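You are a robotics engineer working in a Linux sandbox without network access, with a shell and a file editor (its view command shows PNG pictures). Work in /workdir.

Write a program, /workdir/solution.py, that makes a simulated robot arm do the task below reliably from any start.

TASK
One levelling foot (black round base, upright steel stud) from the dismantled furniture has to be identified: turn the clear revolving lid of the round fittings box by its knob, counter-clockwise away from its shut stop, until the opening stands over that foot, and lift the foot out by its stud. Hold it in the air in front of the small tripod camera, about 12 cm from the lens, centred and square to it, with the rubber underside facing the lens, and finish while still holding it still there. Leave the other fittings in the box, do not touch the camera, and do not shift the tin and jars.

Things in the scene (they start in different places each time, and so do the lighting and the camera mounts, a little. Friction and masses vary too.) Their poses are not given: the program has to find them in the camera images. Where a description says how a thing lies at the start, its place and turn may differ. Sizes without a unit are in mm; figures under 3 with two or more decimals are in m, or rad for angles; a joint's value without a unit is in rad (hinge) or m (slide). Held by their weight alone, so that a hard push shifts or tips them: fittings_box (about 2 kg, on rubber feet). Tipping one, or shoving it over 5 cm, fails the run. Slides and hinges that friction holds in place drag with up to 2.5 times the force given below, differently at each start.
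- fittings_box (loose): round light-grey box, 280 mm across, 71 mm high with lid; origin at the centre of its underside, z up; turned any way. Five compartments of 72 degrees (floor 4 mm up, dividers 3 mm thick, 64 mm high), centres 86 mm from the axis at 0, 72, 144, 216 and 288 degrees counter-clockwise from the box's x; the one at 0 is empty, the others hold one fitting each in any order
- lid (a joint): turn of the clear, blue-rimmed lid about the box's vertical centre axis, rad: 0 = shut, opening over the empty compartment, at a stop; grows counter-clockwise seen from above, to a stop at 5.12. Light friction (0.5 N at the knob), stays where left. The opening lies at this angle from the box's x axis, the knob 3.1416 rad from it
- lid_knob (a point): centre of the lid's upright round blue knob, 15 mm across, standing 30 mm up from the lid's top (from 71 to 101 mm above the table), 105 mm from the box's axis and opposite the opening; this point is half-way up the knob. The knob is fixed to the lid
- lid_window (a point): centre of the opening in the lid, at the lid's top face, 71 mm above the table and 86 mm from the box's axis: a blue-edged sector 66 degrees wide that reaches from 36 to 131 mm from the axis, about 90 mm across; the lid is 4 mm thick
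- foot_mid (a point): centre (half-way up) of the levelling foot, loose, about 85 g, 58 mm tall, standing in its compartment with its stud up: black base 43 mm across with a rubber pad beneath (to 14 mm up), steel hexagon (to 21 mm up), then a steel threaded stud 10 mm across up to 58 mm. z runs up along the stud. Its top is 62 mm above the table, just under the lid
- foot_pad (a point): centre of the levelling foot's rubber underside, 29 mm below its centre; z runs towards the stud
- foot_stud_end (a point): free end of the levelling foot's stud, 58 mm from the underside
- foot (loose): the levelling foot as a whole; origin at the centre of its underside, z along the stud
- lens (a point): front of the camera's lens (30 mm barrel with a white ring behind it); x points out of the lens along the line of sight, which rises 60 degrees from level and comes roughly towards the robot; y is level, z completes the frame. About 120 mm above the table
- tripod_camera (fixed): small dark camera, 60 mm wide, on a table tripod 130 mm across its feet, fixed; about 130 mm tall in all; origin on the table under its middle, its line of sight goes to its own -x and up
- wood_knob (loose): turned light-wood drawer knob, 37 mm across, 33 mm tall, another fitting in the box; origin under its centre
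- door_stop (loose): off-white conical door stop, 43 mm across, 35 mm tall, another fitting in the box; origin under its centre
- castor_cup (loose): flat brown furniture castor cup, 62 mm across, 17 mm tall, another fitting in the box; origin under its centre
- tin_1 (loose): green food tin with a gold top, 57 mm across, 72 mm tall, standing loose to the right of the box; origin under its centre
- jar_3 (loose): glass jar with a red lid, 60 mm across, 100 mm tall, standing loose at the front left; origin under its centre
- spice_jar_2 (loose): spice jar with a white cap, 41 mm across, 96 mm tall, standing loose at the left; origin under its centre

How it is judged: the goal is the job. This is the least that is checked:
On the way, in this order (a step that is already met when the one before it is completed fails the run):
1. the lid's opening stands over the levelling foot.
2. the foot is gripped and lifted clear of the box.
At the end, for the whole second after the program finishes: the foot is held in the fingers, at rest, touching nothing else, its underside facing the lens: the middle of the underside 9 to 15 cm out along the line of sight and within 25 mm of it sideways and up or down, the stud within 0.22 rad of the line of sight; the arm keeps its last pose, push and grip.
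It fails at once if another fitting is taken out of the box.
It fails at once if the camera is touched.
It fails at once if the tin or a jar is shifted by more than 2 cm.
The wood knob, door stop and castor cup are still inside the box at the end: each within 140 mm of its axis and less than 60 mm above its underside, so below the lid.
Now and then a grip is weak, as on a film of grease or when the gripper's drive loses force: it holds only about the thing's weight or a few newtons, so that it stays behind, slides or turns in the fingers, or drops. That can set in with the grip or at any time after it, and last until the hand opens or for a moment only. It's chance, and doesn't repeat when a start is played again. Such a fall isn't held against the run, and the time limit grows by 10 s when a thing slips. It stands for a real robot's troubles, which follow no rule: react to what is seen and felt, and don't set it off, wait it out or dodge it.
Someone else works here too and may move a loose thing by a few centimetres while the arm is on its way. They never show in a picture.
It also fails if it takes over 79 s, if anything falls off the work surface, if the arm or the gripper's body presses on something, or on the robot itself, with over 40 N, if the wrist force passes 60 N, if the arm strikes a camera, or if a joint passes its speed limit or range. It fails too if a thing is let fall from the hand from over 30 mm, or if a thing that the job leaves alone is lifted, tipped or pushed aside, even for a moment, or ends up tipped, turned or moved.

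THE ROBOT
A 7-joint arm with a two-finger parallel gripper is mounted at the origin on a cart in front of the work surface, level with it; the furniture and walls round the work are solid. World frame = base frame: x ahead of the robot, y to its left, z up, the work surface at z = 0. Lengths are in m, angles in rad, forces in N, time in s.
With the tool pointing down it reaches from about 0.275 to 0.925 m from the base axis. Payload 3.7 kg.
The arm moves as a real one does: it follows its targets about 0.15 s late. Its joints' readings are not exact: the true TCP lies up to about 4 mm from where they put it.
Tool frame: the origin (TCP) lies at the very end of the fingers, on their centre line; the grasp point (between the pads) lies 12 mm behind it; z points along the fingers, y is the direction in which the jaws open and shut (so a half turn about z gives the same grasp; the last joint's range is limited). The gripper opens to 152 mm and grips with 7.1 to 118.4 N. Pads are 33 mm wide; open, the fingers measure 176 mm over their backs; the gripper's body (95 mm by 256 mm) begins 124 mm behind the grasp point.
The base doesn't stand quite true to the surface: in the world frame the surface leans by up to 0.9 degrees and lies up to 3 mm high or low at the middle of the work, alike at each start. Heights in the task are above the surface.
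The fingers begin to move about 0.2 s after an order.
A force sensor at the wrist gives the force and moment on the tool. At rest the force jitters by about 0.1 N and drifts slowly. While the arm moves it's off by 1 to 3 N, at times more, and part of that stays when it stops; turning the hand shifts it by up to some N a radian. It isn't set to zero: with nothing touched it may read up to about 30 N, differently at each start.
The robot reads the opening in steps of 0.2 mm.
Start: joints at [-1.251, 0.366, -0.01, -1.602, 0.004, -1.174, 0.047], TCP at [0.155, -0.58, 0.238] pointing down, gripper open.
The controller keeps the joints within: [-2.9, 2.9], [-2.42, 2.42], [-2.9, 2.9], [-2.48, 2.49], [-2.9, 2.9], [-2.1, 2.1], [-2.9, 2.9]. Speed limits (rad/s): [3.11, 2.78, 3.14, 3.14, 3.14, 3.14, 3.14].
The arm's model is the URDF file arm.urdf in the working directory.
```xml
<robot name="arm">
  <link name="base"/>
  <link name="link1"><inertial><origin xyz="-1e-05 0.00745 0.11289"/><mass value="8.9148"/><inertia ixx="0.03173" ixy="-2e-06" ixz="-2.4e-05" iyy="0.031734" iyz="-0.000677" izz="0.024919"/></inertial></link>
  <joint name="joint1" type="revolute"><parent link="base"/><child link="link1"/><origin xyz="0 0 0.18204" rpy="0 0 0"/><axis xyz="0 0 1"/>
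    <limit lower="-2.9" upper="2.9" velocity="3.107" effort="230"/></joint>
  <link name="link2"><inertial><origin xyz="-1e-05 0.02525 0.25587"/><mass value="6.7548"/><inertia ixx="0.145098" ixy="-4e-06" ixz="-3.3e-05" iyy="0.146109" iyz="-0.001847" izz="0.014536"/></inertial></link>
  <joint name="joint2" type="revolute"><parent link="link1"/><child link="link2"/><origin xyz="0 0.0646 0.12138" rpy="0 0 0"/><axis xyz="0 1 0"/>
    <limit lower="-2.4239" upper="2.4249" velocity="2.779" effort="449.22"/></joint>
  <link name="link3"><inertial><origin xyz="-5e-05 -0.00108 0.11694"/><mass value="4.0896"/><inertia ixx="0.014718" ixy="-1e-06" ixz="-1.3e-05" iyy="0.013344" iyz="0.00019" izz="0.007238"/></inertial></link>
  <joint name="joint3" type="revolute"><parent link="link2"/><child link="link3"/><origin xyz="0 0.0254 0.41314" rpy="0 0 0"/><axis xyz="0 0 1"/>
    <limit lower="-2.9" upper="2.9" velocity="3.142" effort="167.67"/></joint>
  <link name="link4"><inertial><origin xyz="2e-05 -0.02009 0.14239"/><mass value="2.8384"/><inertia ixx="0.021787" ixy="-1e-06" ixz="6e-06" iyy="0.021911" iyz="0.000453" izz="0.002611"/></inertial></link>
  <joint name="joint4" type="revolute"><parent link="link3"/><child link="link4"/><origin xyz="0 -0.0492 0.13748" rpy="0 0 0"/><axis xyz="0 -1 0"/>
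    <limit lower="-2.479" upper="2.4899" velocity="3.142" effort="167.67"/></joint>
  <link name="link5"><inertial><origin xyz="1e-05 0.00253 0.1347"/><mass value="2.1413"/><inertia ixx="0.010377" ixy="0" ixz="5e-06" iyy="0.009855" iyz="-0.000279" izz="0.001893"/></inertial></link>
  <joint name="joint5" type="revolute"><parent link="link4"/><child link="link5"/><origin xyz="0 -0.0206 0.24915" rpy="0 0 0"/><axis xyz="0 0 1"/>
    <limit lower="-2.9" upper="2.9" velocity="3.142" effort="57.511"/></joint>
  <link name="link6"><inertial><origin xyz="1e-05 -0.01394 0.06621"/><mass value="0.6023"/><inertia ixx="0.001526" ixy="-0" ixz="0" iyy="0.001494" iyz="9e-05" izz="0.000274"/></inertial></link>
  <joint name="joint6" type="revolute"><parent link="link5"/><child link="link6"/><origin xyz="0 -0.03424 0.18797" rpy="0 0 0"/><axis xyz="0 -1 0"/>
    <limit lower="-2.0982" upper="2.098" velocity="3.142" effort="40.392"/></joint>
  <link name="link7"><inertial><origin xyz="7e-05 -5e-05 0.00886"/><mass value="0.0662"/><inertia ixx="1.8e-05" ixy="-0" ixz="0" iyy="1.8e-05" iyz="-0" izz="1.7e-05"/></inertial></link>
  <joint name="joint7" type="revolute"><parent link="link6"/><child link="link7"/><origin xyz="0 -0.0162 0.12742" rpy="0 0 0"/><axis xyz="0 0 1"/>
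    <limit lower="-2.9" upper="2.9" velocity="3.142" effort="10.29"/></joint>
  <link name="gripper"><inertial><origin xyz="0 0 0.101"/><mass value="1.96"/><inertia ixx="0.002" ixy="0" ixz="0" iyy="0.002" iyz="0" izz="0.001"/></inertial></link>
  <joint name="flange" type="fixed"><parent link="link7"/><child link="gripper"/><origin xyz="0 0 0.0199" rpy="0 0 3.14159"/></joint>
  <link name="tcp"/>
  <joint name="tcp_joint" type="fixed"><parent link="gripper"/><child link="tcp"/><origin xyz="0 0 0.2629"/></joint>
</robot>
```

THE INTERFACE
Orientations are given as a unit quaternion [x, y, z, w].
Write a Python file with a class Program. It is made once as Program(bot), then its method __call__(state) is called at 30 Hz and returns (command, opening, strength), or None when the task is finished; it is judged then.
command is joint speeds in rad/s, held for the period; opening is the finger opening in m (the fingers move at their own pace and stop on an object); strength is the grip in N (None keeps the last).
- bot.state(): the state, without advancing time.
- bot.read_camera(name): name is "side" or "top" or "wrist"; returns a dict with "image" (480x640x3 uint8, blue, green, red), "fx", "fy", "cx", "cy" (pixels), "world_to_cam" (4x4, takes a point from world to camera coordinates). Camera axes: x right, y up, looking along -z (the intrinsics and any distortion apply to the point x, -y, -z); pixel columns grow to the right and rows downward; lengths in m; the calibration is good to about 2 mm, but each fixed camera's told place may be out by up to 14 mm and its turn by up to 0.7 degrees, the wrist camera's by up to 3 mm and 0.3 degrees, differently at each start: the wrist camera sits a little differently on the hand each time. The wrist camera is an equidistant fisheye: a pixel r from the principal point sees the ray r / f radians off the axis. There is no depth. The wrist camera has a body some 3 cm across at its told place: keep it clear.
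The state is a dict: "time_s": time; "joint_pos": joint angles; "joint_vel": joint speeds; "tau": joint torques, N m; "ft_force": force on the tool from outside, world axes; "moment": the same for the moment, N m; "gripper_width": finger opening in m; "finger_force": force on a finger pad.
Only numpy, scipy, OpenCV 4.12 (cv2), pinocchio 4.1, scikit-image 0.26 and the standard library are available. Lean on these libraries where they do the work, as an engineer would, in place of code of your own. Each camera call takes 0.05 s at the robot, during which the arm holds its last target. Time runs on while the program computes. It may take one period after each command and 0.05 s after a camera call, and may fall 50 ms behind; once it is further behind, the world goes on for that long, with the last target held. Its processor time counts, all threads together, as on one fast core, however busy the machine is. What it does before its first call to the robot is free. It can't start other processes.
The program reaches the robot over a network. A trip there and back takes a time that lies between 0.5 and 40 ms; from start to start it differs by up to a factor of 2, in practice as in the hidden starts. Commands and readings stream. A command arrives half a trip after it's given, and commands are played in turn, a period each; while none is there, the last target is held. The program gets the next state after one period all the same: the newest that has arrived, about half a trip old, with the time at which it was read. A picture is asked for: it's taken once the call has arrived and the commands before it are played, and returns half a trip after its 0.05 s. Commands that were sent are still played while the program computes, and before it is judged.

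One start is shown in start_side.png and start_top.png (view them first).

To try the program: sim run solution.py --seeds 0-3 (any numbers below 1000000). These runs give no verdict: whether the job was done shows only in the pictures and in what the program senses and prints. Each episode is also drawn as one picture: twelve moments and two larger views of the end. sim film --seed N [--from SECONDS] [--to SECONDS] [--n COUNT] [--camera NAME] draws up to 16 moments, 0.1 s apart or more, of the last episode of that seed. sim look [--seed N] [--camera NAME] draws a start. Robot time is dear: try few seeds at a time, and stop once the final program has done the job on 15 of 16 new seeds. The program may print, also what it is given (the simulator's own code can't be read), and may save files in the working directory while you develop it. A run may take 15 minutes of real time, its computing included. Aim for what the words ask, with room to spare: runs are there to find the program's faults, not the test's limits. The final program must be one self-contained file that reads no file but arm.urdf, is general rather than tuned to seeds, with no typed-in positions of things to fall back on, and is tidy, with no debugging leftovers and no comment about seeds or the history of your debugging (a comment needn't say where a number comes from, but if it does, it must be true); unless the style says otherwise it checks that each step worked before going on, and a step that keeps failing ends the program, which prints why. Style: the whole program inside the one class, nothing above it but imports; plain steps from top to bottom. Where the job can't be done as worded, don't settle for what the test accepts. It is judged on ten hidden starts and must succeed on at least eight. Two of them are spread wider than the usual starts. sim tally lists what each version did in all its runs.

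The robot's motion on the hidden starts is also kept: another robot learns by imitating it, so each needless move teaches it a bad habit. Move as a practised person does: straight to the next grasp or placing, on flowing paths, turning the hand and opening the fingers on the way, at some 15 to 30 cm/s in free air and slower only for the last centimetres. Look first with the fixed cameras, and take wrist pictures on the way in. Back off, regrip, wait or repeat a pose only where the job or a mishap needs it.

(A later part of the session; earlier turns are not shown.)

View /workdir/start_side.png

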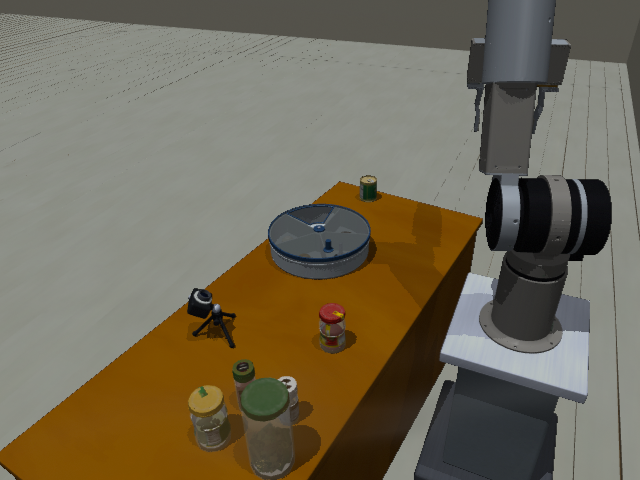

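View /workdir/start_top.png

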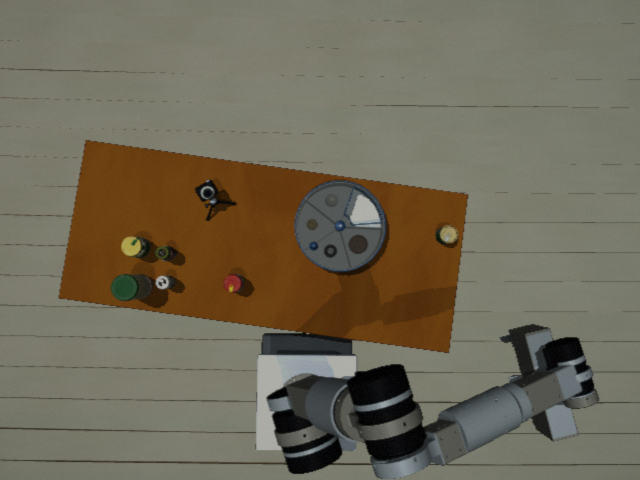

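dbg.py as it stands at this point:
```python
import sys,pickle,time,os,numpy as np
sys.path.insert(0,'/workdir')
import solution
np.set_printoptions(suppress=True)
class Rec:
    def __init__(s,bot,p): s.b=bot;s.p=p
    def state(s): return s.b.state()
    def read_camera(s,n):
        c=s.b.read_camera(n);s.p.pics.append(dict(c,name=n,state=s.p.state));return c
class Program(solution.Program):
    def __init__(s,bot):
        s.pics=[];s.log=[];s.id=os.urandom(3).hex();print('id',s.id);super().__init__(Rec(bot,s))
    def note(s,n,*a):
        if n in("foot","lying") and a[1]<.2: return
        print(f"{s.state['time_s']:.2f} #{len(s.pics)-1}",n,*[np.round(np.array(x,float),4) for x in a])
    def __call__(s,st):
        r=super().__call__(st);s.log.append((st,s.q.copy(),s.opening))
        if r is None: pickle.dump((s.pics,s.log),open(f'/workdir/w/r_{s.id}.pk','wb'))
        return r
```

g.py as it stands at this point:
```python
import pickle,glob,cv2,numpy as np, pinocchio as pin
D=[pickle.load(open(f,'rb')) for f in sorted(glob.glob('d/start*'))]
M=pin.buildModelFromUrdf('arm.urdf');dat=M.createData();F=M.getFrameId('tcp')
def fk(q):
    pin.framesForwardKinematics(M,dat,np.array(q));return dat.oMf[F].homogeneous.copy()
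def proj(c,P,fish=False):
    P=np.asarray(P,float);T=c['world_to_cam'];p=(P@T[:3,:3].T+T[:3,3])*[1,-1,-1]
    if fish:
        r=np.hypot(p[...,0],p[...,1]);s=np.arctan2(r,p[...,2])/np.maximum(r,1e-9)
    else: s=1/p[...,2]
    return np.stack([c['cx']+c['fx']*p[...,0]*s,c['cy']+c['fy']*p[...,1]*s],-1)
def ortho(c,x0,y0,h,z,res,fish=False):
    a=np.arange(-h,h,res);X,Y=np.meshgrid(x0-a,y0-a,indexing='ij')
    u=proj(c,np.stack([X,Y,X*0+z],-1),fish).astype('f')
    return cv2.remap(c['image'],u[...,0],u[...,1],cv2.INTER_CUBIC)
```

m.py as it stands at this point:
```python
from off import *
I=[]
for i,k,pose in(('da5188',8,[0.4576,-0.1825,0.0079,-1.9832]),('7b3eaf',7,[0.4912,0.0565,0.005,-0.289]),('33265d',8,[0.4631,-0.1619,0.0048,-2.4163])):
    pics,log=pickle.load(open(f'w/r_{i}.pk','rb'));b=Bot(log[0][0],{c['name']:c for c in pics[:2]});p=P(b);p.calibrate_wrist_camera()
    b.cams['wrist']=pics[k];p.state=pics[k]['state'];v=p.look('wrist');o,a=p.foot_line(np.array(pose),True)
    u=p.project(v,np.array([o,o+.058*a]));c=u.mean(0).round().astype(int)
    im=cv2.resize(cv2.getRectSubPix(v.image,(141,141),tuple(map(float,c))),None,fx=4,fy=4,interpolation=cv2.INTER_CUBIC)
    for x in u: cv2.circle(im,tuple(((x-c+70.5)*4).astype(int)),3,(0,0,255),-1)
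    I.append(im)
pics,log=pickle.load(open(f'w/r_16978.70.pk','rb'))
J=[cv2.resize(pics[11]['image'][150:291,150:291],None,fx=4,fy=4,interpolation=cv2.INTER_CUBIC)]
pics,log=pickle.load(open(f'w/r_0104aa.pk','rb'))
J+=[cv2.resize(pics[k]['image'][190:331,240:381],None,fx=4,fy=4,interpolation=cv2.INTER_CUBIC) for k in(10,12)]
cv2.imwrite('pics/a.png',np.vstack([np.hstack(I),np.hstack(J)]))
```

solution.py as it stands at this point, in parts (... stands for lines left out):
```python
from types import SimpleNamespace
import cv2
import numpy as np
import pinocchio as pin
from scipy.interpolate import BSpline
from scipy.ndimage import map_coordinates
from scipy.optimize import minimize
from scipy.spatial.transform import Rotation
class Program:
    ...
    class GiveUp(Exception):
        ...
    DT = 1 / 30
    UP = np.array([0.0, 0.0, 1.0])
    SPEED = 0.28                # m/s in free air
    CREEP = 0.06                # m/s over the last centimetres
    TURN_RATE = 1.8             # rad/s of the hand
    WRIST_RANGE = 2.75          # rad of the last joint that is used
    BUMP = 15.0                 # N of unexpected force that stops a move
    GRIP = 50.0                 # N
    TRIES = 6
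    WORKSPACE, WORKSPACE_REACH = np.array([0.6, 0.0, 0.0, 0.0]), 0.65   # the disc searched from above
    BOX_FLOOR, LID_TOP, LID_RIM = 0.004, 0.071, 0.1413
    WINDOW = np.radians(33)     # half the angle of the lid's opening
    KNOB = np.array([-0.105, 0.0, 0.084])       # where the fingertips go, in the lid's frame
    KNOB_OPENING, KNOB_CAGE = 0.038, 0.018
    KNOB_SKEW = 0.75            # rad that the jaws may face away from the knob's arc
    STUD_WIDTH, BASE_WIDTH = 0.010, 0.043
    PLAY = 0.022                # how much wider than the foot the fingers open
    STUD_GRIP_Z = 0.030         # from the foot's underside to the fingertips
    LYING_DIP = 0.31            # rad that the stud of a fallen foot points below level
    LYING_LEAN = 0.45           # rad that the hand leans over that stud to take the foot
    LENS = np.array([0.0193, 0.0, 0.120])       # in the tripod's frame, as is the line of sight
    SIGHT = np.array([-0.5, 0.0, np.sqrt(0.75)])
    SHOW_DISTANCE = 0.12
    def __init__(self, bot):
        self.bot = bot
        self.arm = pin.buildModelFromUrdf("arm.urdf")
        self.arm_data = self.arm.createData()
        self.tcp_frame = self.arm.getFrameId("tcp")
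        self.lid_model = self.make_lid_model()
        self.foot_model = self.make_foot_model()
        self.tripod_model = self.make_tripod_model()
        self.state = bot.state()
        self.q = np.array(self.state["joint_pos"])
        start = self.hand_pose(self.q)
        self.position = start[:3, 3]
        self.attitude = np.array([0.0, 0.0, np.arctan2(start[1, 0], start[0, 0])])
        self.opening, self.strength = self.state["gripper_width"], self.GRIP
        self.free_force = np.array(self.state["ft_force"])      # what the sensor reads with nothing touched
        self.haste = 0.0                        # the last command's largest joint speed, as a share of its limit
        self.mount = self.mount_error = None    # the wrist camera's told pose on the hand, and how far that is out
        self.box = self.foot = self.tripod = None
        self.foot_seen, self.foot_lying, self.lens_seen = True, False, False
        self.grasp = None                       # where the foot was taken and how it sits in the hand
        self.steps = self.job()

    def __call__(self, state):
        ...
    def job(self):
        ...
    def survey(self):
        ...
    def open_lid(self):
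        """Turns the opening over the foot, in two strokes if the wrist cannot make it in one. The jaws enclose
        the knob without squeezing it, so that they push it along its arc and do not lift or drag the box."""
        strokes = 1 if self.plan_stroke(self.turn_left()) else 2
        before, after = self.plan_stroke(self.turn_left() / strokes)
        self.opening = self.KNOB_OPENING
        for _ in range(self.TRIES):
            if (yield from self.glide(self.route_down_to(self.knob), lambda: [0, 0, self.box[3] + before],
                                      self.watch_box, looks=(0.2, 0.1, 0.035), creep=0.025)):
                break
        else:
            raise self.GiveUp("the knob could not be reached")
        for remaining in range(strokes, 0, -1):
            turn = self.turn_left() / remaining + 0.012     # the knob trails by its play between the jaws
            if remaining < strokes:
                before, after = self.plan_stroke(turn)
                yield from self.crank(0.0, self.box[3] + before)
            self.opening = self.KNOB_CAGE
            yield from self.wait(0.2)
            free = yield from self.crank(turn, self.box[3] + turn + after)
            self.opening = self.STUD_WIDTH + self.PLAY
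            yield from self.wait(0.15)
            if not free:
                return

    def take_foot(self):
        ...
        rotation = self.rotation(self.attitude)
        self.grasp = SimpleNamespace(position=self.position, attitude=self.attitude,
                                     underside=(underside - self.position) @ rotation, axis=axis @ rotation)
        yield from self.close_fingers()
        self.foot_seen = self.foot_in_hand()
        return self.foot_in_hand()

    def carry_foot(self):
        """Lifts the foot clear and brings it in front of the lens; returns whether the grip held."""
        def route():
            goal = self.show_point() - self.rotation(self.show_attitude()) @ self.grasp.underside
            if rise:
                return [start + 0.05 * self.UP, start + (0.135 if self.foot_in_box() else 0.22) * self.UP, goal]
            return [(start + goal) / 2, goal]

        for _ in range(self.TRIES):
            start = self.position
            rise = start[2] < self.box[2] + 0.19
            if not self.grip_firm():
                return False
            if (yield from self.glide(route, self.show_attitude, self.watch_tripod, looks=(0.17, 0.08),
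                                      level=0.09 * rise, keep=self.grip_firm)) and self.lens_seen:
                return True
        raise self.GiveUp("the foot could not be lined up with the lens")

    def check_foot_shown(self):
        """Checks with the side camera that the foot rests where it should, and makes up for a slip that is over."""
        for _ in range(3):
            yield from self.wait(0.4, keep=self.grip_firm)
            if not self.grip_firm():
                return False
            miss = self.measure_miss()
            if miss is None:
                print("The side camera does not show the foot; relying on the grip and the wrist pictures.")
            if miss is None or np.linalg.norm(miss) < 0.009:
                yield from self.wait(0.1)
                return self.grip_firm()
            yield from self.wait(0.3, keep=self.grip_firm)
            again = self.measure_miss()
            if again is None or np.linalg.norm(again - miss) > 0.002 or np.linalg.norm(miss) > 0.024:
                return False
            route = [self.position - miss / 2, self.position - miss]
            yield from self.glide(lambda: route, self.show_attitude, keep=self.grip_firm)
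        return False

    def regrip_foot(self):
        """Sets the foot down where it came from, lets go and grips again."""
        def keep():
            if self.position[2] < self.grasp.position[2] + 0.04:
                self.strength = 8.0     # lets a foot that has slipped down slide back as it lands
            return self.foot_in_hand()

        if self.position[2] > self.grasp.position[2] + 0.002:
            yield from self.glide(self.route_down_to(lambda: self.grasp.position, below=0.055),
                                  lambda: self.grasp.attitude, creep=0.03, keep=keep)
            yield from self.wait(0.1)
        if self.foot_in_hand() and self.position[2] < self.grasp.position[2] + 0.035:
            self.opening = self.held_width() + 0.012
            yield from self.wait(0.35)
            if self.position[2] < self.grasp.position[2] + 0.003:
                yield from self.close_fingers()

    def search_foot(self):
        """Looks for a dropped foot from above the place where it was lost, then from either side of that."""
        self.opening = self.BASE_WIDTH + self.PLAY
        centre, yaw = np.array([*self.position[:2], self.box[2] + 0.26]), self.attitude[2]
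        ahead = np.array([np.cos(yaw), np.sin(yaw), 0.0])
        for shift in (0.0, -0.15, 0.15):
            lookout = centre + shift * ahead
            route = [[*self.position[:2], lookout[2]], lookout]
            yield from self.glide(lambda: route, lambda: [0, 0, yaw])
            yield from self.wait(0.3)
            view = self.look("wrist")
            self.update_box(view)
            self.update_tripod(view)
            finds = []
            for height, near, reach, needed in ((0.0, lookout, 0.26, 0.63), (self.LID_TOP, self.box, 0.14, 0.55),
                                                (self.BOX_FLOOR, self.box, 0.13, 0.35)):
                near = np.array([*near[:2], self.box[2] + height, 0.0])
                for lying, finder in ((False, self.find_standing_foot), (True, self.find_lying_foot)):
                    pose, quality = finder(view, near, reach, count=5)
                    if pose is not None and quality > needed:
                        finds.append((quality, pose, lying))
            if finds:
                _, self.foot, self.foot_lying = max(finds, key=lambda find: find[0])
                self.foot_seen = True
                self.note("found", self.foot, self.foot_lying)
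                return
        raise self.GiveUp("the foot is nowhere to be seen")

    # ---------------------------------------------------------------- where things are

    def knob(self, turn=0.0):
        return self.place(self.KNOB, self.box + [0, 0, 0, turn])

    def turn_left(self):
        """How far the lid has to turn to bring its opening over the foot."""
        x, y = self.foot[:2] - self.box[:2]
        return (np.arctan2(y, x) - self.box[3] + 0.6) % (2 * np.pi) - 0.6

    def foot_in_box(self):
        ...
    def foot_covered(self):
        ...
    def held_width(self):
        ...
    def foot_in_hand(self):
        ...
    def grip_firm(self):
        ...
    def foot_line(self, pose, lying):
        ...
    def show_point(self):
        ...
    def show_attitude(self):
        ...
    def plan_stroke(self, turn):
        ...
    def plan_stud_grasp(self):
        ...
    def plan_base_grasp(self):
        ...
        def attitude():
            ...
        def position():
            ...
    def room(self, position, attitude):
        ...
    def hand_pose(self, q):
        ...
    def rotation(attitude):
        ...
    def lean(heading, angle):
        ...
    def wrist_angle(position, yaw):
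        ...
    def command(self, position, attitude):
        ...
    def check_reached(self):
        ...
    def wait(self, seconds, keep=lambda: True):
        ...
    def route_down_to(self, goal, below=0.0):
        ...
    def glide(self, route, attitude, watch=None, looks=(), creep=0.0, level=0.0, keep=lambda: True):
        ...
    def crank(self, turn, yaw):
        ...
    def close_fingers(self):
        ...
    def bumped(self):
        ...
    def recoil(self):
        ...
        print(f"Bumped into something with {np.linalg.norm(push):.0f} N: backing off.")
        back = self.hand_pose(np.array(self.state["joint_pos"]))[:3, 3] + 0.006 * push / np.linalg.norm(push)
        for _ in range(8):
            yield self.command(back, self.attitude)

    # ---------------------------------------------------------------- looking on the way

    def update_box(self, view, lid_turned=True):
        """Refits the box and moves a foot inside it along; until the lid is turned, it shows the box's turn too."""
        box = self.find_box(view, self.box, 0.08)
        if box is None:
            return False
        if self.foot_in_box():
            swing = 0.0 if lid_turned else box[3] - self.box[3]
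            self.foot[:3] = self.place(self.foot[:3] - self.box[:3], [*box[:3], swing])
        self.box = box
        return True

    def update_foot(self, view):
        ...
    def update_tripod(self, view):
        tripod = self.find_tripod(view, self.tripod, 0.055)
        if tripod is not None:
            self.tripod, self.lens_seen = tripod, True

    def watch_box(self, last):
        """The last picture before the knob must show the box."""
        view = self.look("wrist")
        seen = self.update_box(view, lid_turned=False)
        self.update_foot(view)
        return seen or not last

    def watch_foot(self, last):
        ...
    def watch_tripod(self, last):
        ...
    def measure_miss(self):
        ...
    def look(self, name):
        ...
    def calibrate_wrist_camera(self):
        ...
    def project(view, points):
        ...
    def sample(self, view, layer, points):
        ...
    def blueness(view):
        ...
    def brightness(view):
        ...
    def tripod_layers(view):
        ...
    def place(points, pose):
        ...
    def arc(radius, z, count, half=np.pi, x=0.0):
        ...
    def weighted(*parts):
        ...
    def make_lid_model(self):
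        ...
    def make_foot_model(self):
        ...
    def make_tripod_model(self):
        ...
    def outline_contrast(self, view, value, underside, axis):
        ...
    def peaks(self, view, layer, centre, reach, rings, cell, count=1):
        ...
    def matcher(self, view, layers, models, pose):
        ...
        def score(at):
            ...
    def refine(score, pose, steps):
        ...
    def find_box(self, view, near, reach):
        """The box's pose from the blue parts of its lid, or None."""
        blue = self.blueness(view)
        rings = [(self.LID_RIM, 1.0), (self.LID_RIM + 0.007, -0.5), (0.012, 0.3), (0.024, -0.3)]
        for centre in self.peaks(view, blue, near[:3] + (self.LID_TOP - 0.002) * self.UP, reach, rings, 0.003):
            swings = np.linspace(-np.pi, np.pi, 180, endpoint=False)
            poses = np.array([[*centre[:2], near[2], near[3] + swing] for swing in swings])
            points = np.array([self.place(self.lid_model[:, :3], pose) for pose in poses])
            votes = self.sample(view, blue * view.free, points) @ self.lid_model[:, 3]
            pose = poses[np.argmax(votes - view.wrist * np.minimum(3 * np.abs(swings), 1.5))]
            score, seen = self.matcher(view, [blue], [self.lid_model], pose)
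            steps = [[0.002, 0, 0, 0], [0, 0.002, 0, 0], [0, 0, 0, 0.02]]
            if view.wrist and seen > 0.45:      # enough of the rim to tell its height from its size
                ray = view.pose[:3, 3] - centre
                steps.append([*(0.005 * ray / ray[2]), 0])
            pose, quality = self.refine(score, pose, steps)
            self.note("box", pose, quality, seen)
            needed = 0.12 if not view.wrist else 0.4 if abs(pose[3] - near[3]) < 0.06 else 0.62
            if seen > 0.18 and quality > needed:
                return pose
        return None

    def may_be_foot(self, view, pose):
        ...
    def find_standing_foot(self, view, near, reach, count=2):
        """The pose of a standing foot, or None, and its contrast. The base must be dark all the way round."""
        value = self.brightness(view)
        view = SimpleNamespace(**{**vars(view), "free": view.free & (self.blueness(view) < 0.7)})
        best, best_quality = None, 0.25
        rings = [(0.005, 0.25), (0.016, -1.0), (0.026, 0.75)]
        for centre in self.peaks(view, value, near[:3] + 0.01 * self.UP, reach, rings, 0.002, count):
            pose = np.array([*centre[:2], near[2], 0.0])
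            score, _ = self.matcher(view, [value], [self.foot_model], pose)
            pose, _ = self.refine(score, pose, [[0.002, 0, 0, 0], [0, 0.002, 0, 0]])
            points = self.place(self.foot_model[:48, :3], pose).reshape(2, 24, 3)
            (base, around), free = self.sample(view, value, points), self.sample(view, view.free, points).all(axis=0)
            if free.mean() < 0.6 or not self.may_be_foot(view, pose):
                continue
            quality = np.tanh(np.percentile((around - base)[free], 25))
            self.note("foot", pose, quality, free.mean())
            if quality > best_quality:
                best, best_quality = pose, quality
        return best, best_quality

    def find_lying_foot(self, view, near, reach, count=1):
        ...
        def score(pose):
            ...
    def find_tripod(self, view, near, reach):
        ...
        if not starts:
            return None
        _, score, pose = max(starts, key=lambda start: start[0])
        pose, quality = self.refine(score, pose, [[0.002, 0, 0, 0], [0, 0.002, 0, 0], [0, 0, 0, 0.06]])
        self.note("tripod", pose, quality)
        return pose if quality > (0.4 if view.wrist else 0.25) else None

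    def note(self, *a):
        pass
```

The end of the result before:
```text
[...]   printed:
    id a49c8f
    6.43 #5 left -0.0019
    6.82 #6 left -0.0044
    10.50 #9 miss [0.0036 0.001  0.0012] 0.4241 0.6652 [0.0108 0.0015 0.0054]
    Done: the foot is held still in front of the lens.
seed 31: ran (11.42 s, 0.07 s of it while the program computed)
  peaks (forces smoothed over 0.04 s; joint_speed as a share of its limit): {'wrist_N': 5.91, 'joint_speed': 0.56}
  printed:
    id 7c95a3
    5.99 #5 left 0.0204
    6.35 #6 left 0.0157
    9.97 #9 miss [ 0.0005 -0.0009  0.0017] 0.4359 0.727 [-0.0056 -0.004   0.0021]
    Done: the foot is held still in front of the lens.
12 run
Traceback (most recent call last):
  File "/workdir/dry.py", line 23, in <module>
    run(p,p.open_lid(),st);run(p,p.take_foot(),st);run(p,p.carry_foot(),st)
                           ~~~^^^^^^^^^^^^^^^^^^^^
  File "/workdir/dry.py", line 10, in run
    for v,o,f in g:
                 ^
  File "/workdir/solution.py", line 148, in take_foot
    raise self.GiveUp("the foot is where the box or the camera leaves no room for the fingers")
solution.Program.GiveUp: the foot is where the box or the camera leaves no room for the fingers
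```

```bash
cd /workdir; python3 - <<'E'
s=open('solution.py').read()
def R(a,b,n=1):
    global s
    assert s.count(a)==n,(a,s.count(a))
    s=s.replace(a,b)
R('''        self.box = box
        return True''','''        if not (lid_turned or self.lens_seen):
            self.tripod[:2] += box[:2] - self.box[:2]       # mostly the top camera's error, which the two share
        self.box = box
        return True''')
R("self.find_tripod(view, self.tripod, 0.055)","self.find_tripod(view, self.tripod, 0.08)")
open('solution.py','w').write(s)
E
sed -i 's/;st=\[\]$/;st=[]\n    if np.linalg.norm((p.box-p.tripod)[:2])<.2: continue/' dry.py; python3 dry.py n
cat > t_mv.py <<'E'
import sys;sys.path.insert(0,'/workdir')
import dbg,numpy as np
class Program(dbg.Program):
    n=0
    def update_box(s,view,lid_turned=True):
        r=super().update_box(view,lid_turned);s.n+=1
        if s.n<3:
            d=np.array([.03,-.025,0,0]);s.box=s.box+d;s.foot=s.foot+d;s.tripod=s.tripod+d;print('PLANT')
        return r
E
sim run t_mv.py --seeds 24,26 | grep -v "#[0-9]* \(foot\)"
cat > m.py <<'E'
from g import *
im=np.full((900,1500,3),255,'uint8')
for r,i in enumerate(('4661b7','f07cec','d362fb')):
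    pics,log=pickle.load(open(f'w/r_{i}.pk','rb'));t=np.array([s['time_s'] for s,_,_ in log]);P=np.array([fk(s['joint_pos'])[:3,3] for s,_,_ in log])
    v=np.linalg.norm(np.diff(P,axis=0),axis=1)/np.maximum(np.diff(t),1e-3)
    for y,c in((v*700,(0,0,0)),(P[1:,2]*900,(255,0,0)),(np.array([s['gripper_width'] for s,_,_ in log])[1:]*1500,(0,150,0)),(np.array([s['joint_pos'][6] for s,_,_ in log])[1:]*45+140,(0,0,255))):
        cv2.polylines(im,[np.c_[t[1:]*90,290+300*r-y].astype('int32')],False,c,1)
    cv2.line(im,(0,290+300*r),(1500,290+300*r),(150,150,150))
cv2.imwrite('pics/a.png',im)
E
python3 m.py
```

View /workdir/pics/a.png

```text
err v q7 q6 q5 q4 q3 -body t two
[ 0.      2.2297  2.778   1.2873  0.7035  2.4171  0.4448 -0.17   15.3     1.    ] 
 [ 0.      1.6597  2.1963  1.1768  0.3546  2.1784  0.3126 -0.17   10.8892  0.0576]
seed 24: ran (12.7 s, 0.08 s of it while the program computed)
  peaks (forces smoothed over 0.04 s; joint_speed as a share of its limit): {'wrist_N': 3.76, 'joint_speed': 0.51}
  printed:
    id 515162
    0.00 #1 box [ 0.4853 -0.2185  0.     -0.3548] 0.3179 1.0
    0.00 #1 tripod [0.6574 0.1877 0.     0.4822] 0.5705
    1.72 #2 box [ 0.495  -0.2366  0.0019 -0.3479] 0.8847 0.9783
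    PLANT
    2.13 #3 box [ 0.4959 -0.238   0.0017 -0.3472] 0.9444 0.882
    PLANT
    2.52 #4 box [ 0.496  -0.2386  0.0019 -0.3476] 0.9727 0.7671
    2.67 #5 box [ 0.496  -0.2386  0.002  -0.3479] 0.9753 0.7453
    3.12 #6 box [ 0.496  -0.2382  0.002  -0.3477] 0.9787 0.7081
    7.01 #7 box [ 0.4964 -0.2393  0.0009  1.9961] 0.9566 0.5652
    7.01 #7 left -0.0012
    7.39 #8 box [ 0.497  -0.2391  0.0009  1.995 ] 0.9714 0.3696
    7.39 #8 left 0.0029
    9.88 #9 tripod [0.6677 0.1672 0.     0.4794] 0.8502
    10.26 #10 tripod [0.6694 0.1667 0.     0.5062] 0.8817
    11.24 #11 miss [-0.0018 -0.0008  0.    ] 0.3851 0.6391 [ 0.0062 -0.0019  0.0068]
    Done: the foot is held still in front of the lens.
seed 26: ran (5.18 s, 0.08 s of it while the program computed)
  peaks (forces smoothed over 0.04 s; joint_speed as a share of its limit): {'wrist_N': 3.94, 'joint_speed': 0.17}
  printed:
    id ee902a
    0.00 #1 box [ 0.4785 -0.218   0.      1.5332] 0.2818 1.0
    0.00 #1 tripod [0.5838 0.4255 0.     0.4834] 0.4662
    1.55 #2 box [ 0.4977 -0.2256  0.      1.5515] 0.7948 0.2919
    PLANT
    1.97 #3 box [ 0.4976 -0.2287  0.      1.5498] 0.8402 0.2919
    PLANT
    2.36 #4 box [ 0.4946 -0.2307  0.      1.5514] 0.9844 0.1335
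    2.54 #5 box [ 0.4944 -0.23    0.      1.568 ] 0.9815 0.0839
    2.69 #6 box [ 0.4945 -0.23    0.      1.566 ] 0.9875 0.0807
    2.84 #7 box [ 0.4945 -0.2299  0.      1.554 ] 0.9872 0.0839
    2.96 #8 box [ 0.4946 -0.2299  0.      1.5721] 0.9895 0.087
    3.11 #9 box [ 0.4947 -0.2299  0.      1.5499] 0.988 0.0994
    3.23 #10 box [ 0.4949 -0.2299  0.      1.5463] 0.9872 0.0994
    3.38 #11 box [ 0.4947 -0.2298  0.      1.5495] 0.9864 0.0994
    3.50 #12 box [ 0.495  -0.2298  0.      1.5426] 0.9865 0.0994
    3.65 #13 box [ 0.4947 -0.2299  0.      1.5542] 0.9846 0.0901
    3.77 #14 box [ 0.4948 -0.2299  0.      1.5549] 0.9853 0.0901
    Stopped: the knob could not be reached.
seed 24 drawn, picture: /workdir/pics/film_61_24.png
seed 26 drawn, picture: /workdir/pics/film_61_26.png
2 run
```

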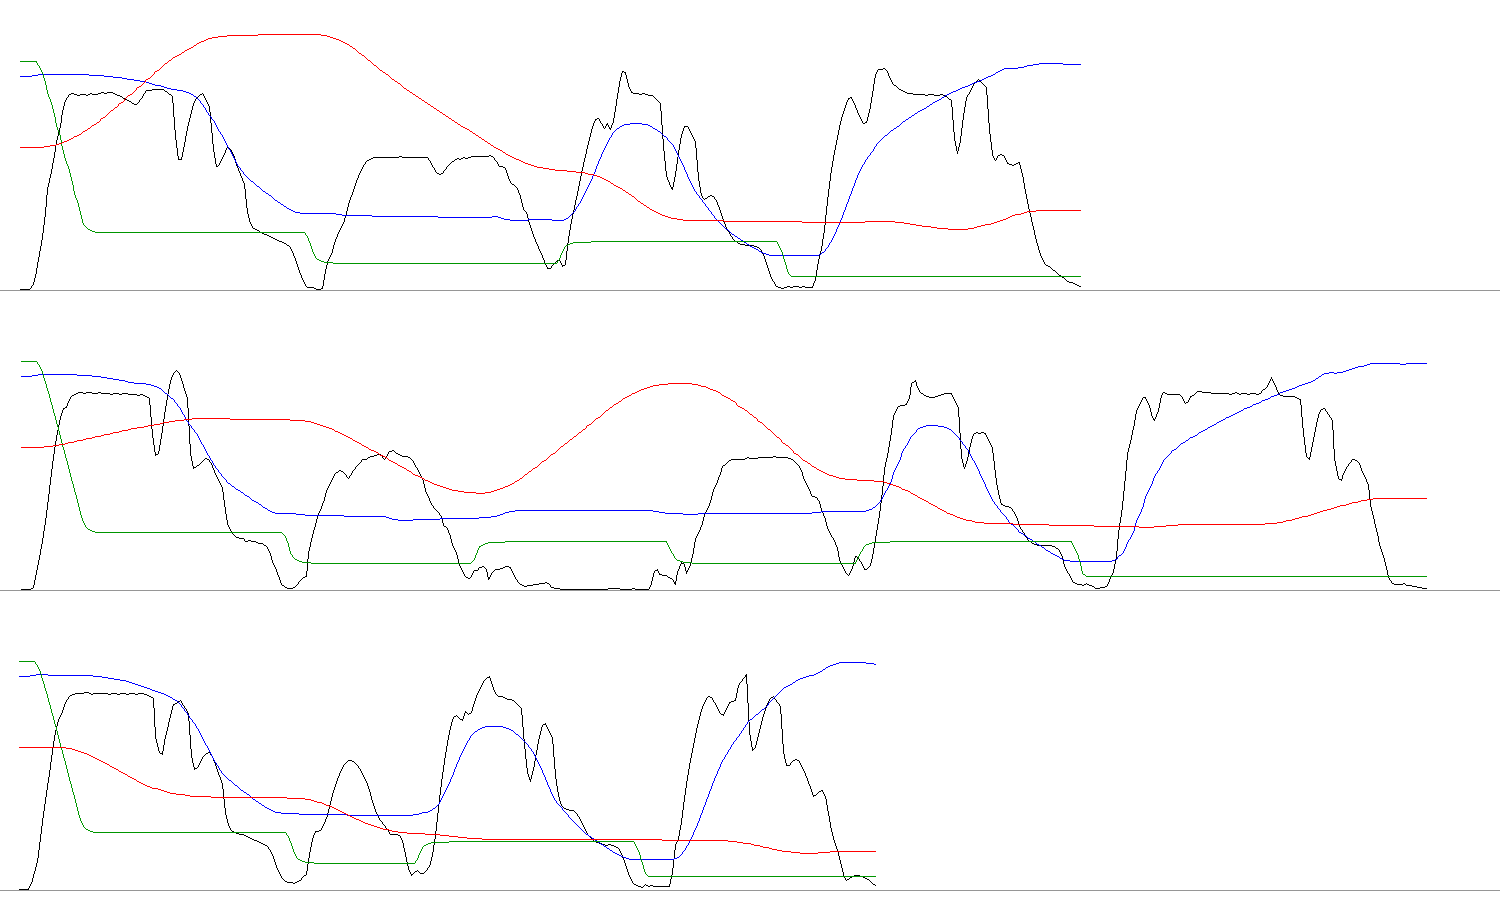

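```bash
cd /workdir; python3 - <<'E'
import re
s=open('solution.py').read()
def R(a,b,n=1):
    global s
    assert s.count(a)==n,(a,s.count(a))
    s=s.replace(a,b)
s=s.replace('\n    def note(self, *a):\n        pass\n','')
s=re.sub(r'\n *self\.note\(.*','',s)
R('''                break
        else:
            raise self.GiveUp("the knob could not be reached")''','''                break
            if not self.box_seen:
                self.update_box((yield from self.look_down_on(self.box)), reach=0.15, lid_turned=False)
        else:
            raise self.GiveUp("the knob could not be reached")''')
a=s.index("    def search_foot");b=s.index("    # ---------------------------------------------------------------- where things are")
s=s[:a]+'''    def search_foot(self):
        """Looks for a lost foot round the hand, then behind and ahead: on the table, on the lid and in the box."""
        self.opening = self.BASE_WIDTH + self.PLAY
        centre, ahead = self.position, self.place(np.array([1.0, 0.0, 0.0]), [0, 0, 0, self.attitude[2]])
        for shift in (0.05, -0.1, 0.2):
            spot = centre + shift * ahead
            view = yield from self.look_down_on(spot)
            self.update_box(view)
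            self.update_tripod(view)
            finds = []
            for height, near, reach, needed in ((0.0, spot, 0.26, 0.63), (self.LID_TOP, self.box, 0.14, 0.55),
                                                (self.BOX_FLOOR, self.box, 0.13, 0.35)):
                near = np.array([*near[:2], self.box[2] + height, 0.0])
                for lying, finder in ((False, self.find_standing_foot), (True, self.find_lying_foot)):
                    pose, quality = finder(view, near, reach, count=5)
                    if pose is not None and quality > needed:
                        finds.append((quality, pose, lying))
            if finds:
                _, self.foot, self.foot_lying = max(finds, key=lambda find: find[0])
                self.foot_seen = True
                return
        raise self.GiveUp("the foot is nowhere to be seen")

    def look_down_on(self, spot):
        """Rises to where the wrist camera has a wide view of a spot, and returns that view."""
        yaw = self.attitude[2]
        lookout = self.place(np.array([-0.07, 0.0, 0.26]), [*spot[:2], self.box[2], yaw])
        route = [[*self.position[:2], lookout[2]], lookout]
        yield from self.glide(lambda: route, lambda: [0, 0, yaw])
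        yield from self.wait(0.3)
        return self.look("wrist")

'''+s[b:]
R('''    def update_box(self, view, lid_turned=True):''','''    def update_box(self, view, reach=0.08, lid_turned=True):''')
R('''        box = self.find_box(view, self.box, 0.08)
        if box is None:
            return False
''','''        box = self.find_box(view, self.box, reach)
        self.box_seen = box is not None
        if not self.box_seen:
            return
''')
R('''        self.box = box
        return True
''','''        self.box = box
''')
R('''        seen = self.update_box(view, lid_turned=False)
        self.update_foot(view)
        return seen or not last''','''        self.update_box(view, lid_turned=False)
        self.update_foot(view)
        return self.box_seen or not last''')
R("self.foot_seen, self.foot_lying, self.lens_seen = True, False, False","self.box_seen = self.foot_seen = True\n        self.lens_seen = self.foot_lying = False")
R("if seen > 0.18 and quality > needed:","if quality > needed and seen > (0.12 if quality > 0.85 else 0.18):")
R("best, best_quality = None, 0.25\n","best, best_quality = None, 0.25 if view.wrist else 0.18\n")
a=s.index("    def carry_foot");b=s.index("    def check_foot_shown")
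s=s[:a]+'''    def carry_foot(self):
        """Lifts the foot clear and brings it in front of the lens; returns whether the grip held."""
        def route():
            return rise + [self.show_point() - self.rotation(self.show_attitude()) @ self.grasp.underside]

        for _ in range(self.TRIES):
            if not self.grip_firm():
                return False
            lifted = self.position[2] - self.grasp.position[2]
            rise = [self.position + max(height - lifted, 0.0) * self.UP
                    for height in (0.05, 0.135 if self.foot_in_box() else 0.22)]
            if (yield from self.glide(route, self.show_attitude, self.watch_tripod, looks=(0.17, 0.08),
                                      level=max(0.09 - lifted, 0.0), keep=self.grip_firm)) and self.lens_seen:
                return True
        raise self.GiveUp("the foot could not be lined up with the lens")

'''+s[b:]
R("self.grasp.position[2] + 0.035:","self.grasp.position[2] + 0.03:")
R('''            if miss is None:
                print("The side camera does not show the foot; relying on the grip and the wrist pictures.")
''','''            print("The side camera does not show the foot; relying on the grip and the wrist pictures." if miss is None
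                  else f"The side camera sees the foot {1000 * np.linalg.norm(miss):.0f} mm from its place.")
''')
open('solution.py','w').write(s)
E
awk 'length>120{print FILENAME": "FNR": "length}' solution.py; cat solution.py | sed -n 1,330p
```

```text
solution.py: 153: 124
solution.py: 320: 124
solution.py: 355: 125
solution.py: 629: 124
solution.py: 654: 126
solution.py: 670: 121
solution.py: 684: 121
solution.py: 689: 126
solution.py: 720: 124
from types import SimpleNamespace

import cv2
import numpy as np
import pinocchio as pin
from scipy.interpolate import BSpline
from scipy.ndimage import map_coordinates
from scipy.optimize import minimize
from scipy.spatial.transform import Rotation


class Program:
    """Opens the fittings box over the levelling foot and shows the foot's underside to the tripod camera.

    The poses of the box, foot and tripod are [x, y, z, heading], z being the height of what they stand on.
    The box's heading is that of the lid's opening. The hand's attitude is [tilt x, tilt y, yaw].
    Steps that move the arm are generators that yield one command per period.
    """

    class GiveUp(Exception):
        """A step keeps failing or cannot be done safely."""

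    DT = 1 / 30
    UP = np.array([0.0, 0.0, 1.0])
    SPEED = 0.28                # m/s in free air
    CREEP = 0.06                # m/s over the last centimetres
    TURN_RATE = 1.8             # rad/s of the hand
    WRIST_RANGE = 2.75          # rad of the last joint that is used
    BUMP = 15.0                 # N of unexpected force that stops a move
    GRIP = 50.0                 # N
    TRIES = 6
    WORKSPACE, WORKSPACE_REACH = np.array([0.6, 0.0, 0.0, 0.0]), 0.65   # the disc searched from above

    BOX_FLOOR, LID_TOP, LID_RIM = 0.004, 0.071, 0.1413
    WINDOW = np.radians(33)     # half the angle of the lid's opening
    KNOB = np.array([-0.105, 0.0, 0.084])       # where the fingertips go, in the lid's frame
    KNOB_OPENING, KNOB_CAGE = 0.038, 0.018
    KNOB_SKEW = 0.75            # rad that the jaws may face away from the knob's arc
    STUD_WIDTH, BASE_WIDTH = 0.010, 0.043
    PLAY = 0.022                # how much wider than the foot the fingers open
    STUD_GRIP_Z = 0.030         # from the foot's underside to the fingertips
    LYING_DIP = 0.31            # rad that the stud of a fallen foot points below level
    LYING_LEAN = 0.45           # rad that the hand leans over that stud to take the foot
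    LENS = np.array([0.0193, 0.0, 0.120])       # in the tripod's frame, as is the line of sight
    SIGHT = np.array([-0.5, 0.0, np.sqrt(0.75)])
    SHOW_DISTANCE = 0.12

    def __init__(self, bot):
        self.bot = bot
        self.arm = pin.buildModelFromUrdf("arm.urdf")
        self.arm_data = self.arm.createData()
        self.tcp_frame = self.arm.getFrameId("tcp")
        self.lid_model = self.make_lid_model()
        self.foot_model = self.make_foot_model()
        self.tripod_model = self.make_tripod_model()
        self.state = bot.state()
        self.q = np.array(self.state["joint_pos"])
        start = self.hand_pose(self.q)
        self.position = start[:3, 3]
        self.attitude = np.array([0.0, 0.0, np.arctan2(start[1, 0], start[0, 0])])
        self.opening, self.strength = self.state["gripper_width"], self.GRIP
        self.free_force = np.array(self.state["ft_force"])      # what the sensor reads with nothing touched
        self.haste = 0.0                        # the last command's largest joint speed, as a share of its limit
        self.mount = self.mount_error = None    # the wrist camera's told pose on the hand, and how far that is out
        self.box = self.foot = self.tripod = None
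        self.box_seen = self.foot_seen = True
        self.lens_seen = self.foot_lying = False
        self.grasp = None                       # where the foot was taken and how it sits in the hand
        self.steps = self.job()

    def __call__(self, state):
        self.state = state
        if self.position[2] > 0.14 and not self.bumped():
            self.free_force += 0.05 * (state["ft_force"] - self.free_force)
        try:
            return next(self.steps, None)
        except self.GiveUp as reason:
            print(f"Stopped: {reason}.")
            return None

    # ---------------------------------------------------------------- the job

    def job(self):
        self.calibrate_wrist_camera()
        self.survey()
        for _ in range(self.TRIES):
            if not self.foot_in_hand():
                if not self.foot_seen:
                    yield from self.search_foot()
                if self.foot_covered():
                    yield from self.open_lid()
                if not (yield from self.take_foot()):
                    continue
            if (yield from self.carry_foot()) and (yield from self.check_foot_shown()):
                print("Done: the foot is held still in front of the lens.")
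                return
            if self.foot_in_hand():
                print("The grip is failing: putting the foot back to grip it afresh.")
                yield from self.regrip_foot()
            if not self.foot_in_hand():
                print("The foot has left the fingers.")
                self.foot_seen = np.linalg.norm(self.position - self.grasp.position) < 0.12
        raise self.GiveUp(f"the foot was not taken and held in {self.TRIES} tries")

    def survey(self):
        """Finds the box, the foot and the tripod from above."""
        top = self.look("top")
        self.box = self.find_box(top, self.WORKSPACE, self.WORKSPACE_REACH)
        if self.box is None:
            raise self.GiveUp("the fittings box is not in sight")
        self.foot, _ = self.find_standing_foot(top, self.box + [0, 0, self.BOX_FLOOR, 0], 0.115)
        if self.foot is None:
            raise self.GiveUp("no levelling foot is to be seen in the box")
        self.tripod = self.find_tripod(top, self.WORKSPACE, self.WORKSPACE_REACH)
        if self.tripod is None:
            raise self.GiveUp("the tripod camera is not in sight")

    def open_lid(self):
        """Turns the opening over the foot, in two strokes if the wrist cannot make it in one. The jaws enclose
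        the knob without squeezing it, so that they push it along its arc and do not lift or drag the box."""
        strokes = 1 if self.plan_stroke(self.turn_left()) else 2
        before, after = self.plan_stroke(self.turn_left() / strokes)
        self.opening = self.KNOB_OPENING
        for _ in range(self.TRIES):
            if (yield from self.glide(self.route_down_to(self.knob), lambda: [0, 0, self.box[3] + before],
                                      self.watch_box, looks=(0.2, 0.1, 0.035), creep=0.025)):
                break
            if not self.box_seen:
                self.update_box((yield from self.look_down_on(self.box)), reach=0.15, lid_turned=False)
        else:
            raise self.GiveUp("the knob could not be reached")
        for remaining in range(strokes, 0, -1):
            turn = self.turn_left() / remaining + 0.012     # the knob trails by its play between the jaws
            if remaining < strokes:
                before, after = self.plan_stroke(turn)
                yield from self.crank(0.0, self.box[3] + before)
            self.opening = self.KNOB_CAGE
            yield from self.wait(0.2)
            free = yield from self.crank(turn, self.box[3] + turn + after)
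            self.opening = self.STUD_WIDTH + self.PLAY
            yield from self.wait(0.15)
            if not free:
                return

    def take_foot(self):
        """Grips the foot: by its stud if it stands, by its base if it has fallen over. Returns whether it has it.
        The pictures on the way in also check that the lid's opening stands over it."""
        goal, attitude = self.plan_base_grasp() if self.foot_lying else self.plan_stud_grasp()
        has_room = lambda: self.room(goal(), attitude()) > 0
        if not has_room():
            raise self.GiveUp("the foot is where the box or the camera leaves no room for the fingers")
        self.opening = self.held_width() + self.PLAY
        if not (yield from self.glide(self.route_down_to(goal), attitude, lambda last: self.watch_foot(last) and has_room(),
                                      looks=(0.14, 0.06), creep=0.03)):
            return False
        if self.foot_lying:
            yield from self.wait(0.25)
        underside, axis = self.foot_line(self.foot, self.foot_lying)
        rotation = self.rotation(self.attitude)
        self.grasp = SimpleNamespace(position=self.position, attitude=self.attitude,
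                                     underside=(underside - self.position) @ rotation, axis=axis @ rotation)
        yield from self.close_fingers()
        self.foot_seen = self.foot_in_hand()
        return self.foot_in_hand()

    def carry_foot(self):
        """Lifts the foot clear and brings it in front of the lens; returns whether the grip held."""
        def route():
            return rise + [self.show_point() - self.rotation(self.show_attitude()) @ self.grasp.underside]

        for _ in range(self.TRIES):
            if not self.grip_firm():
                return False
            lifted = self.position[2] - self.grasp.position[2]
            rise = [self.position + max(height - lifted, 0.0) * self.UP
                    for height in (0.05, 0.135 if self.foot_in_box() else 0.22)]
            if (yield from self.glide(route, self.show_attitude, self.watch_tripod, looks=(0.17, 0.08),
                                      level=max(0.09 - lifted, 0.0), keep=self.grip_firm)) and self.lens_seen:
                return True
        raise self.GiveUp("the foot could not be lined up with the lens")

    def check_foot_shown(self):
        """Checks with the side camera that the foot rests where it should, and makes up for a slip that is over."""
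        for _ in range(3):
            yield from self.wait(0.4, keep=self.grip_firm)
            if not self.grip_firm():
                return False
            miss = self.measure_miss()
            print("The side camera does not show the foot; relying on the grip and the wrist pictures." if miss is None
                  else f"The side camera sees the foot {1000 * np.linalg.norm(miss):.0f} mm from its place.")
            if miss is None or np.linalg.norm(miss) < 0.009:
                yield from self.wait(0.1)
                return self.grip_firm()
            yield from self.wait(0.3, keep=self.grip_firm)
            again = self.measure_miss()
            if again is None or np.linalg.norm(again - miss) > 0.002 or np.linalg.norm(miss) > 0.024:
                return False
            route = [self.position - miss / 2, self.position - miss]
            yield from self.glide(lambda: route, self.show_attitude, keep=self.grip_firm)
        return False

    def regrip_foot(self):
        """Sets the foot down where it came from, lets go and grips again."""
        def keep():
            if self.position[2] < self.grasp.position[2] + 0.04:
                self.strength = 8.0     # lets a foot that has slipped down slide back as it lands
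            return self.foot_in_hand()

        if self.position[2] > self.grasp.position[2] + 0.002:
            yield from self.glide(self.route_down_to(lambda: self.grasp.position, below=0.055),
                                  lambda: self.grasp.attitude, creep=0.03, keep=keep)
            yield from self.wait(0.1)
        if self.foot_in_hand() and self.position[2] < self.grasp.position[2] + 0.03:
            self.opening = self.held_width() + 0.012
            yield from self.wait(0.35)
            if self.position[2] < self.grasp.position[2] + 0.003:
                yield from self.close_fingers()

    def search_foot(self):
        """Looks for a lost foot round the hand, then behind and ahead: on the table, on the lid and in the box."""
        self.opening = self.BASE_WIDTH + self.PLAY
        centre, ahead = self.position, self.place(np.array([1.0, 0.0, 0.0]), [0, 0, 0, self.attitude[2]])
        for shift in (0.05, -0.1, 0.2):
            spot = centre + shift * ahead
            view = yield from self.look_down_on(spot)
            self.update_box(view)
            self.update_tripod(view)
            finds = []
            for height, near, reach, needed in ((0.0, spot, 0.26, 0.63), (self.LID_TOP, self.box, 0.14, 0.55),
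                                                (self.BOX_FLOOR, self.box, 0.13, 0.35)):
                near = np.array([*near[:2], self.box[2] + height, 0.0])
                for lying, finder in ((False, self.find_standing_foot), (True, self.find_lying_foot)):
                    pose, quality = finder(view, near, reach, count=5)
                    if pose is not None and quality > needed:
                        finds.append((quality, pose, lying))
            if finds:
                _, self.foot, self.foot_lying = max(finds, key=lambda find: find[0])
                self.foot_seen = True
                return
        raise self.GiveUp("the foot is nowhere to be seen")

    def look_down_on(self, spot):
        """Rises to where the wrist camera has a wide view of a spot, and returns that view."""
        yaw = self.attitude[2]
        lookout = self.place(np.array([-0.07, 0.0, 0.26]), [*spot[:2], self.box[2], yaw])
        route = [[*self.position[:2], lookout[2]], lookout]
        yield from self.glide(lambda: route, lambda: [0, 0, yaw])
        yield from self.wait(0.3)
        return self.look("wrist")

    # ---------------------------------------------------------------- where things are

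    def knob(self, turn=0.0):
        return self.place(self.KNOB, self.box + [0, 0, 0, turn])

    def turn_left(self):
        """How far the lid has to turn to bring its opening over the foot."""
        x, y = self.foot[:2] - self.box[:2]
        return (np.arctan2(y, x) - self.box[3] + 0.6) % (2 * np.pi) - 0.6

    def foot_in_box(self):
        return np.linalg.norm((self.foot - self.box)[:2]) < self.LID_RIM and self.foot[2] < self.box[2] + 0.03

    def foot_covered(self):
        return self.grasp is None and abs(self.turn_left()) > 0.1

    def held_width(self):
        return self.BASE_WIDTH if self.foot_lying else self.STUD_WIDTH

    def foot_in_hand(self):
        return self.opening == 0 and -0.005 < self.state["gripper_width"] - self.held_width() < 0.004

    def grip_firm(self):
        return self.foot_in_hand() and self.state["finger_force"] > 0.5 * self.GRIP

    def foot_line(self, pose, lying):
        """The centre of the foot's underside and the direction of its stud."""
        if not lying:
            return pose[:3], self.UP
        level, dip = np.cos(self.LYING_DIP), np.sin(self.LYING_DIP)
        axis = np.array([level * np.cos(pose[3]), level * np.sin(pose[3]), -dip])
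        return pose[:3] + 0.022 * self.UP - 0.005 * axis * [1, 1, 0], axis

    def show_point(self):
        return self.place(self.LENS + self.SHOW_DISTANCE * self.SIGHT, self.tripod)

    def show_attitude(self):
        """With the stud in the fingers, they point down the line of sight, one jaw under the stud so that the
        foot's weight cannot turn it. With the base in the fingers, the hand comes in from the right."""
        heading = self.tripod[3]
        if not self.foot_lying:
            return np.array([*self.lean(heading, np.pi / 6), heading + np.pi / 2])
        wanted = self.place(np.array([self.SIGHT, [0.3, 1.0, 0.0]]), [0, 0, 0, heading])
        rotation = Rotation.align_vectors(wanted, [self.grasp.axis, self.UP], [np.inf, 1])[0].as_matrix()
        x, y, z = rotation[:, 2]
        tilt = self.lean(np.arctan2(y, x), np.arccos(-z))
        upright = pin.exp3(np.array([*tilt, 0.0])).T @ rotation
        return np.array([*tilt, np.arctan2(upright[1, 0], upright[0, 0])])

    def plan_stroke(self, turn):
        """The hand's yaw relative to the lid before and after a turn, or None if the wrist cannot make it.
        The jaws face roughly along the knob's arc, and the wrist turns as little as it can."""
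        skews = np.linspace(-self.KNOB_SKEW, self.KNOB_SKEW, 31)
        halves, before, after = np.meshgrid(np.arange(-5, 6) * np.pi, skews, skews)
        first = self.wrist_angle(self.knob(), self.box[3] + halves + before)
        last = self.wrist_angle(self.knob(turn), self.box[3] + turn + halves + after)
        shown = self.wrist_angle(self.tripod, self.show_attitude()[2])
        cost = abs(first - self.q[6]) + abs(last - first) + abs(shown - last) + 2.5 * (before ** 2 + after ** 2)
        cost[np.maximum(abs(first), abs(last)) > self.WRIST_RANGE] = np.inf
        best = cost.argmin()
        if np.isinf(cost.flat[best]):
            return None
        return (halves + before).flat[best], (halves + after).flat[best]

    def plan_stud_grasp(self):
        """Position and attitude, following the standing foot. The hand is already turned most of the way to
        how it will show the foot, unless another turn leaves the fingers more room."""
        position = lambda: self.foot[:3] + self.STUD_GRIP_Z * self.UP
        wrist = self.wrist_angle(self.foot, (self.attitude[2] + 2 * self.show_attitude()[2]) / 3)
        wrists = np.clip(wrist + np.array(sorted(np.linspace(-1.6, 1.6, 17), key=abs)), -self.WRIST_RANGE, self.WRIST_RANGE)
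        attitude = max((yaw * self.UP for yaw in self.wrist_angle(self.foot, wrists)),
                       key=lambda attitude: min(self.room(position(), attitude), 0.007))
        return position, lambda: attitude

    def plan_base_grasp(self):
        """Position and attitude, following the lying foot. The hand leans over the stud as far as the elbow
        allows, with its camera on the underside's side if the wrist allows: both make the foot easier to show."""
        towards = np.array([np.cos(self.foot[3]), np.sin(self.foot[3])])
        angle = next((angle for angle in np.linspace(self.LYING_LEAN, 0, 10)
                      if np.linalg.norm(self.foot[:2] + 0.41 * np.sin(angle) * towards) > 0.37), 0.0)
```

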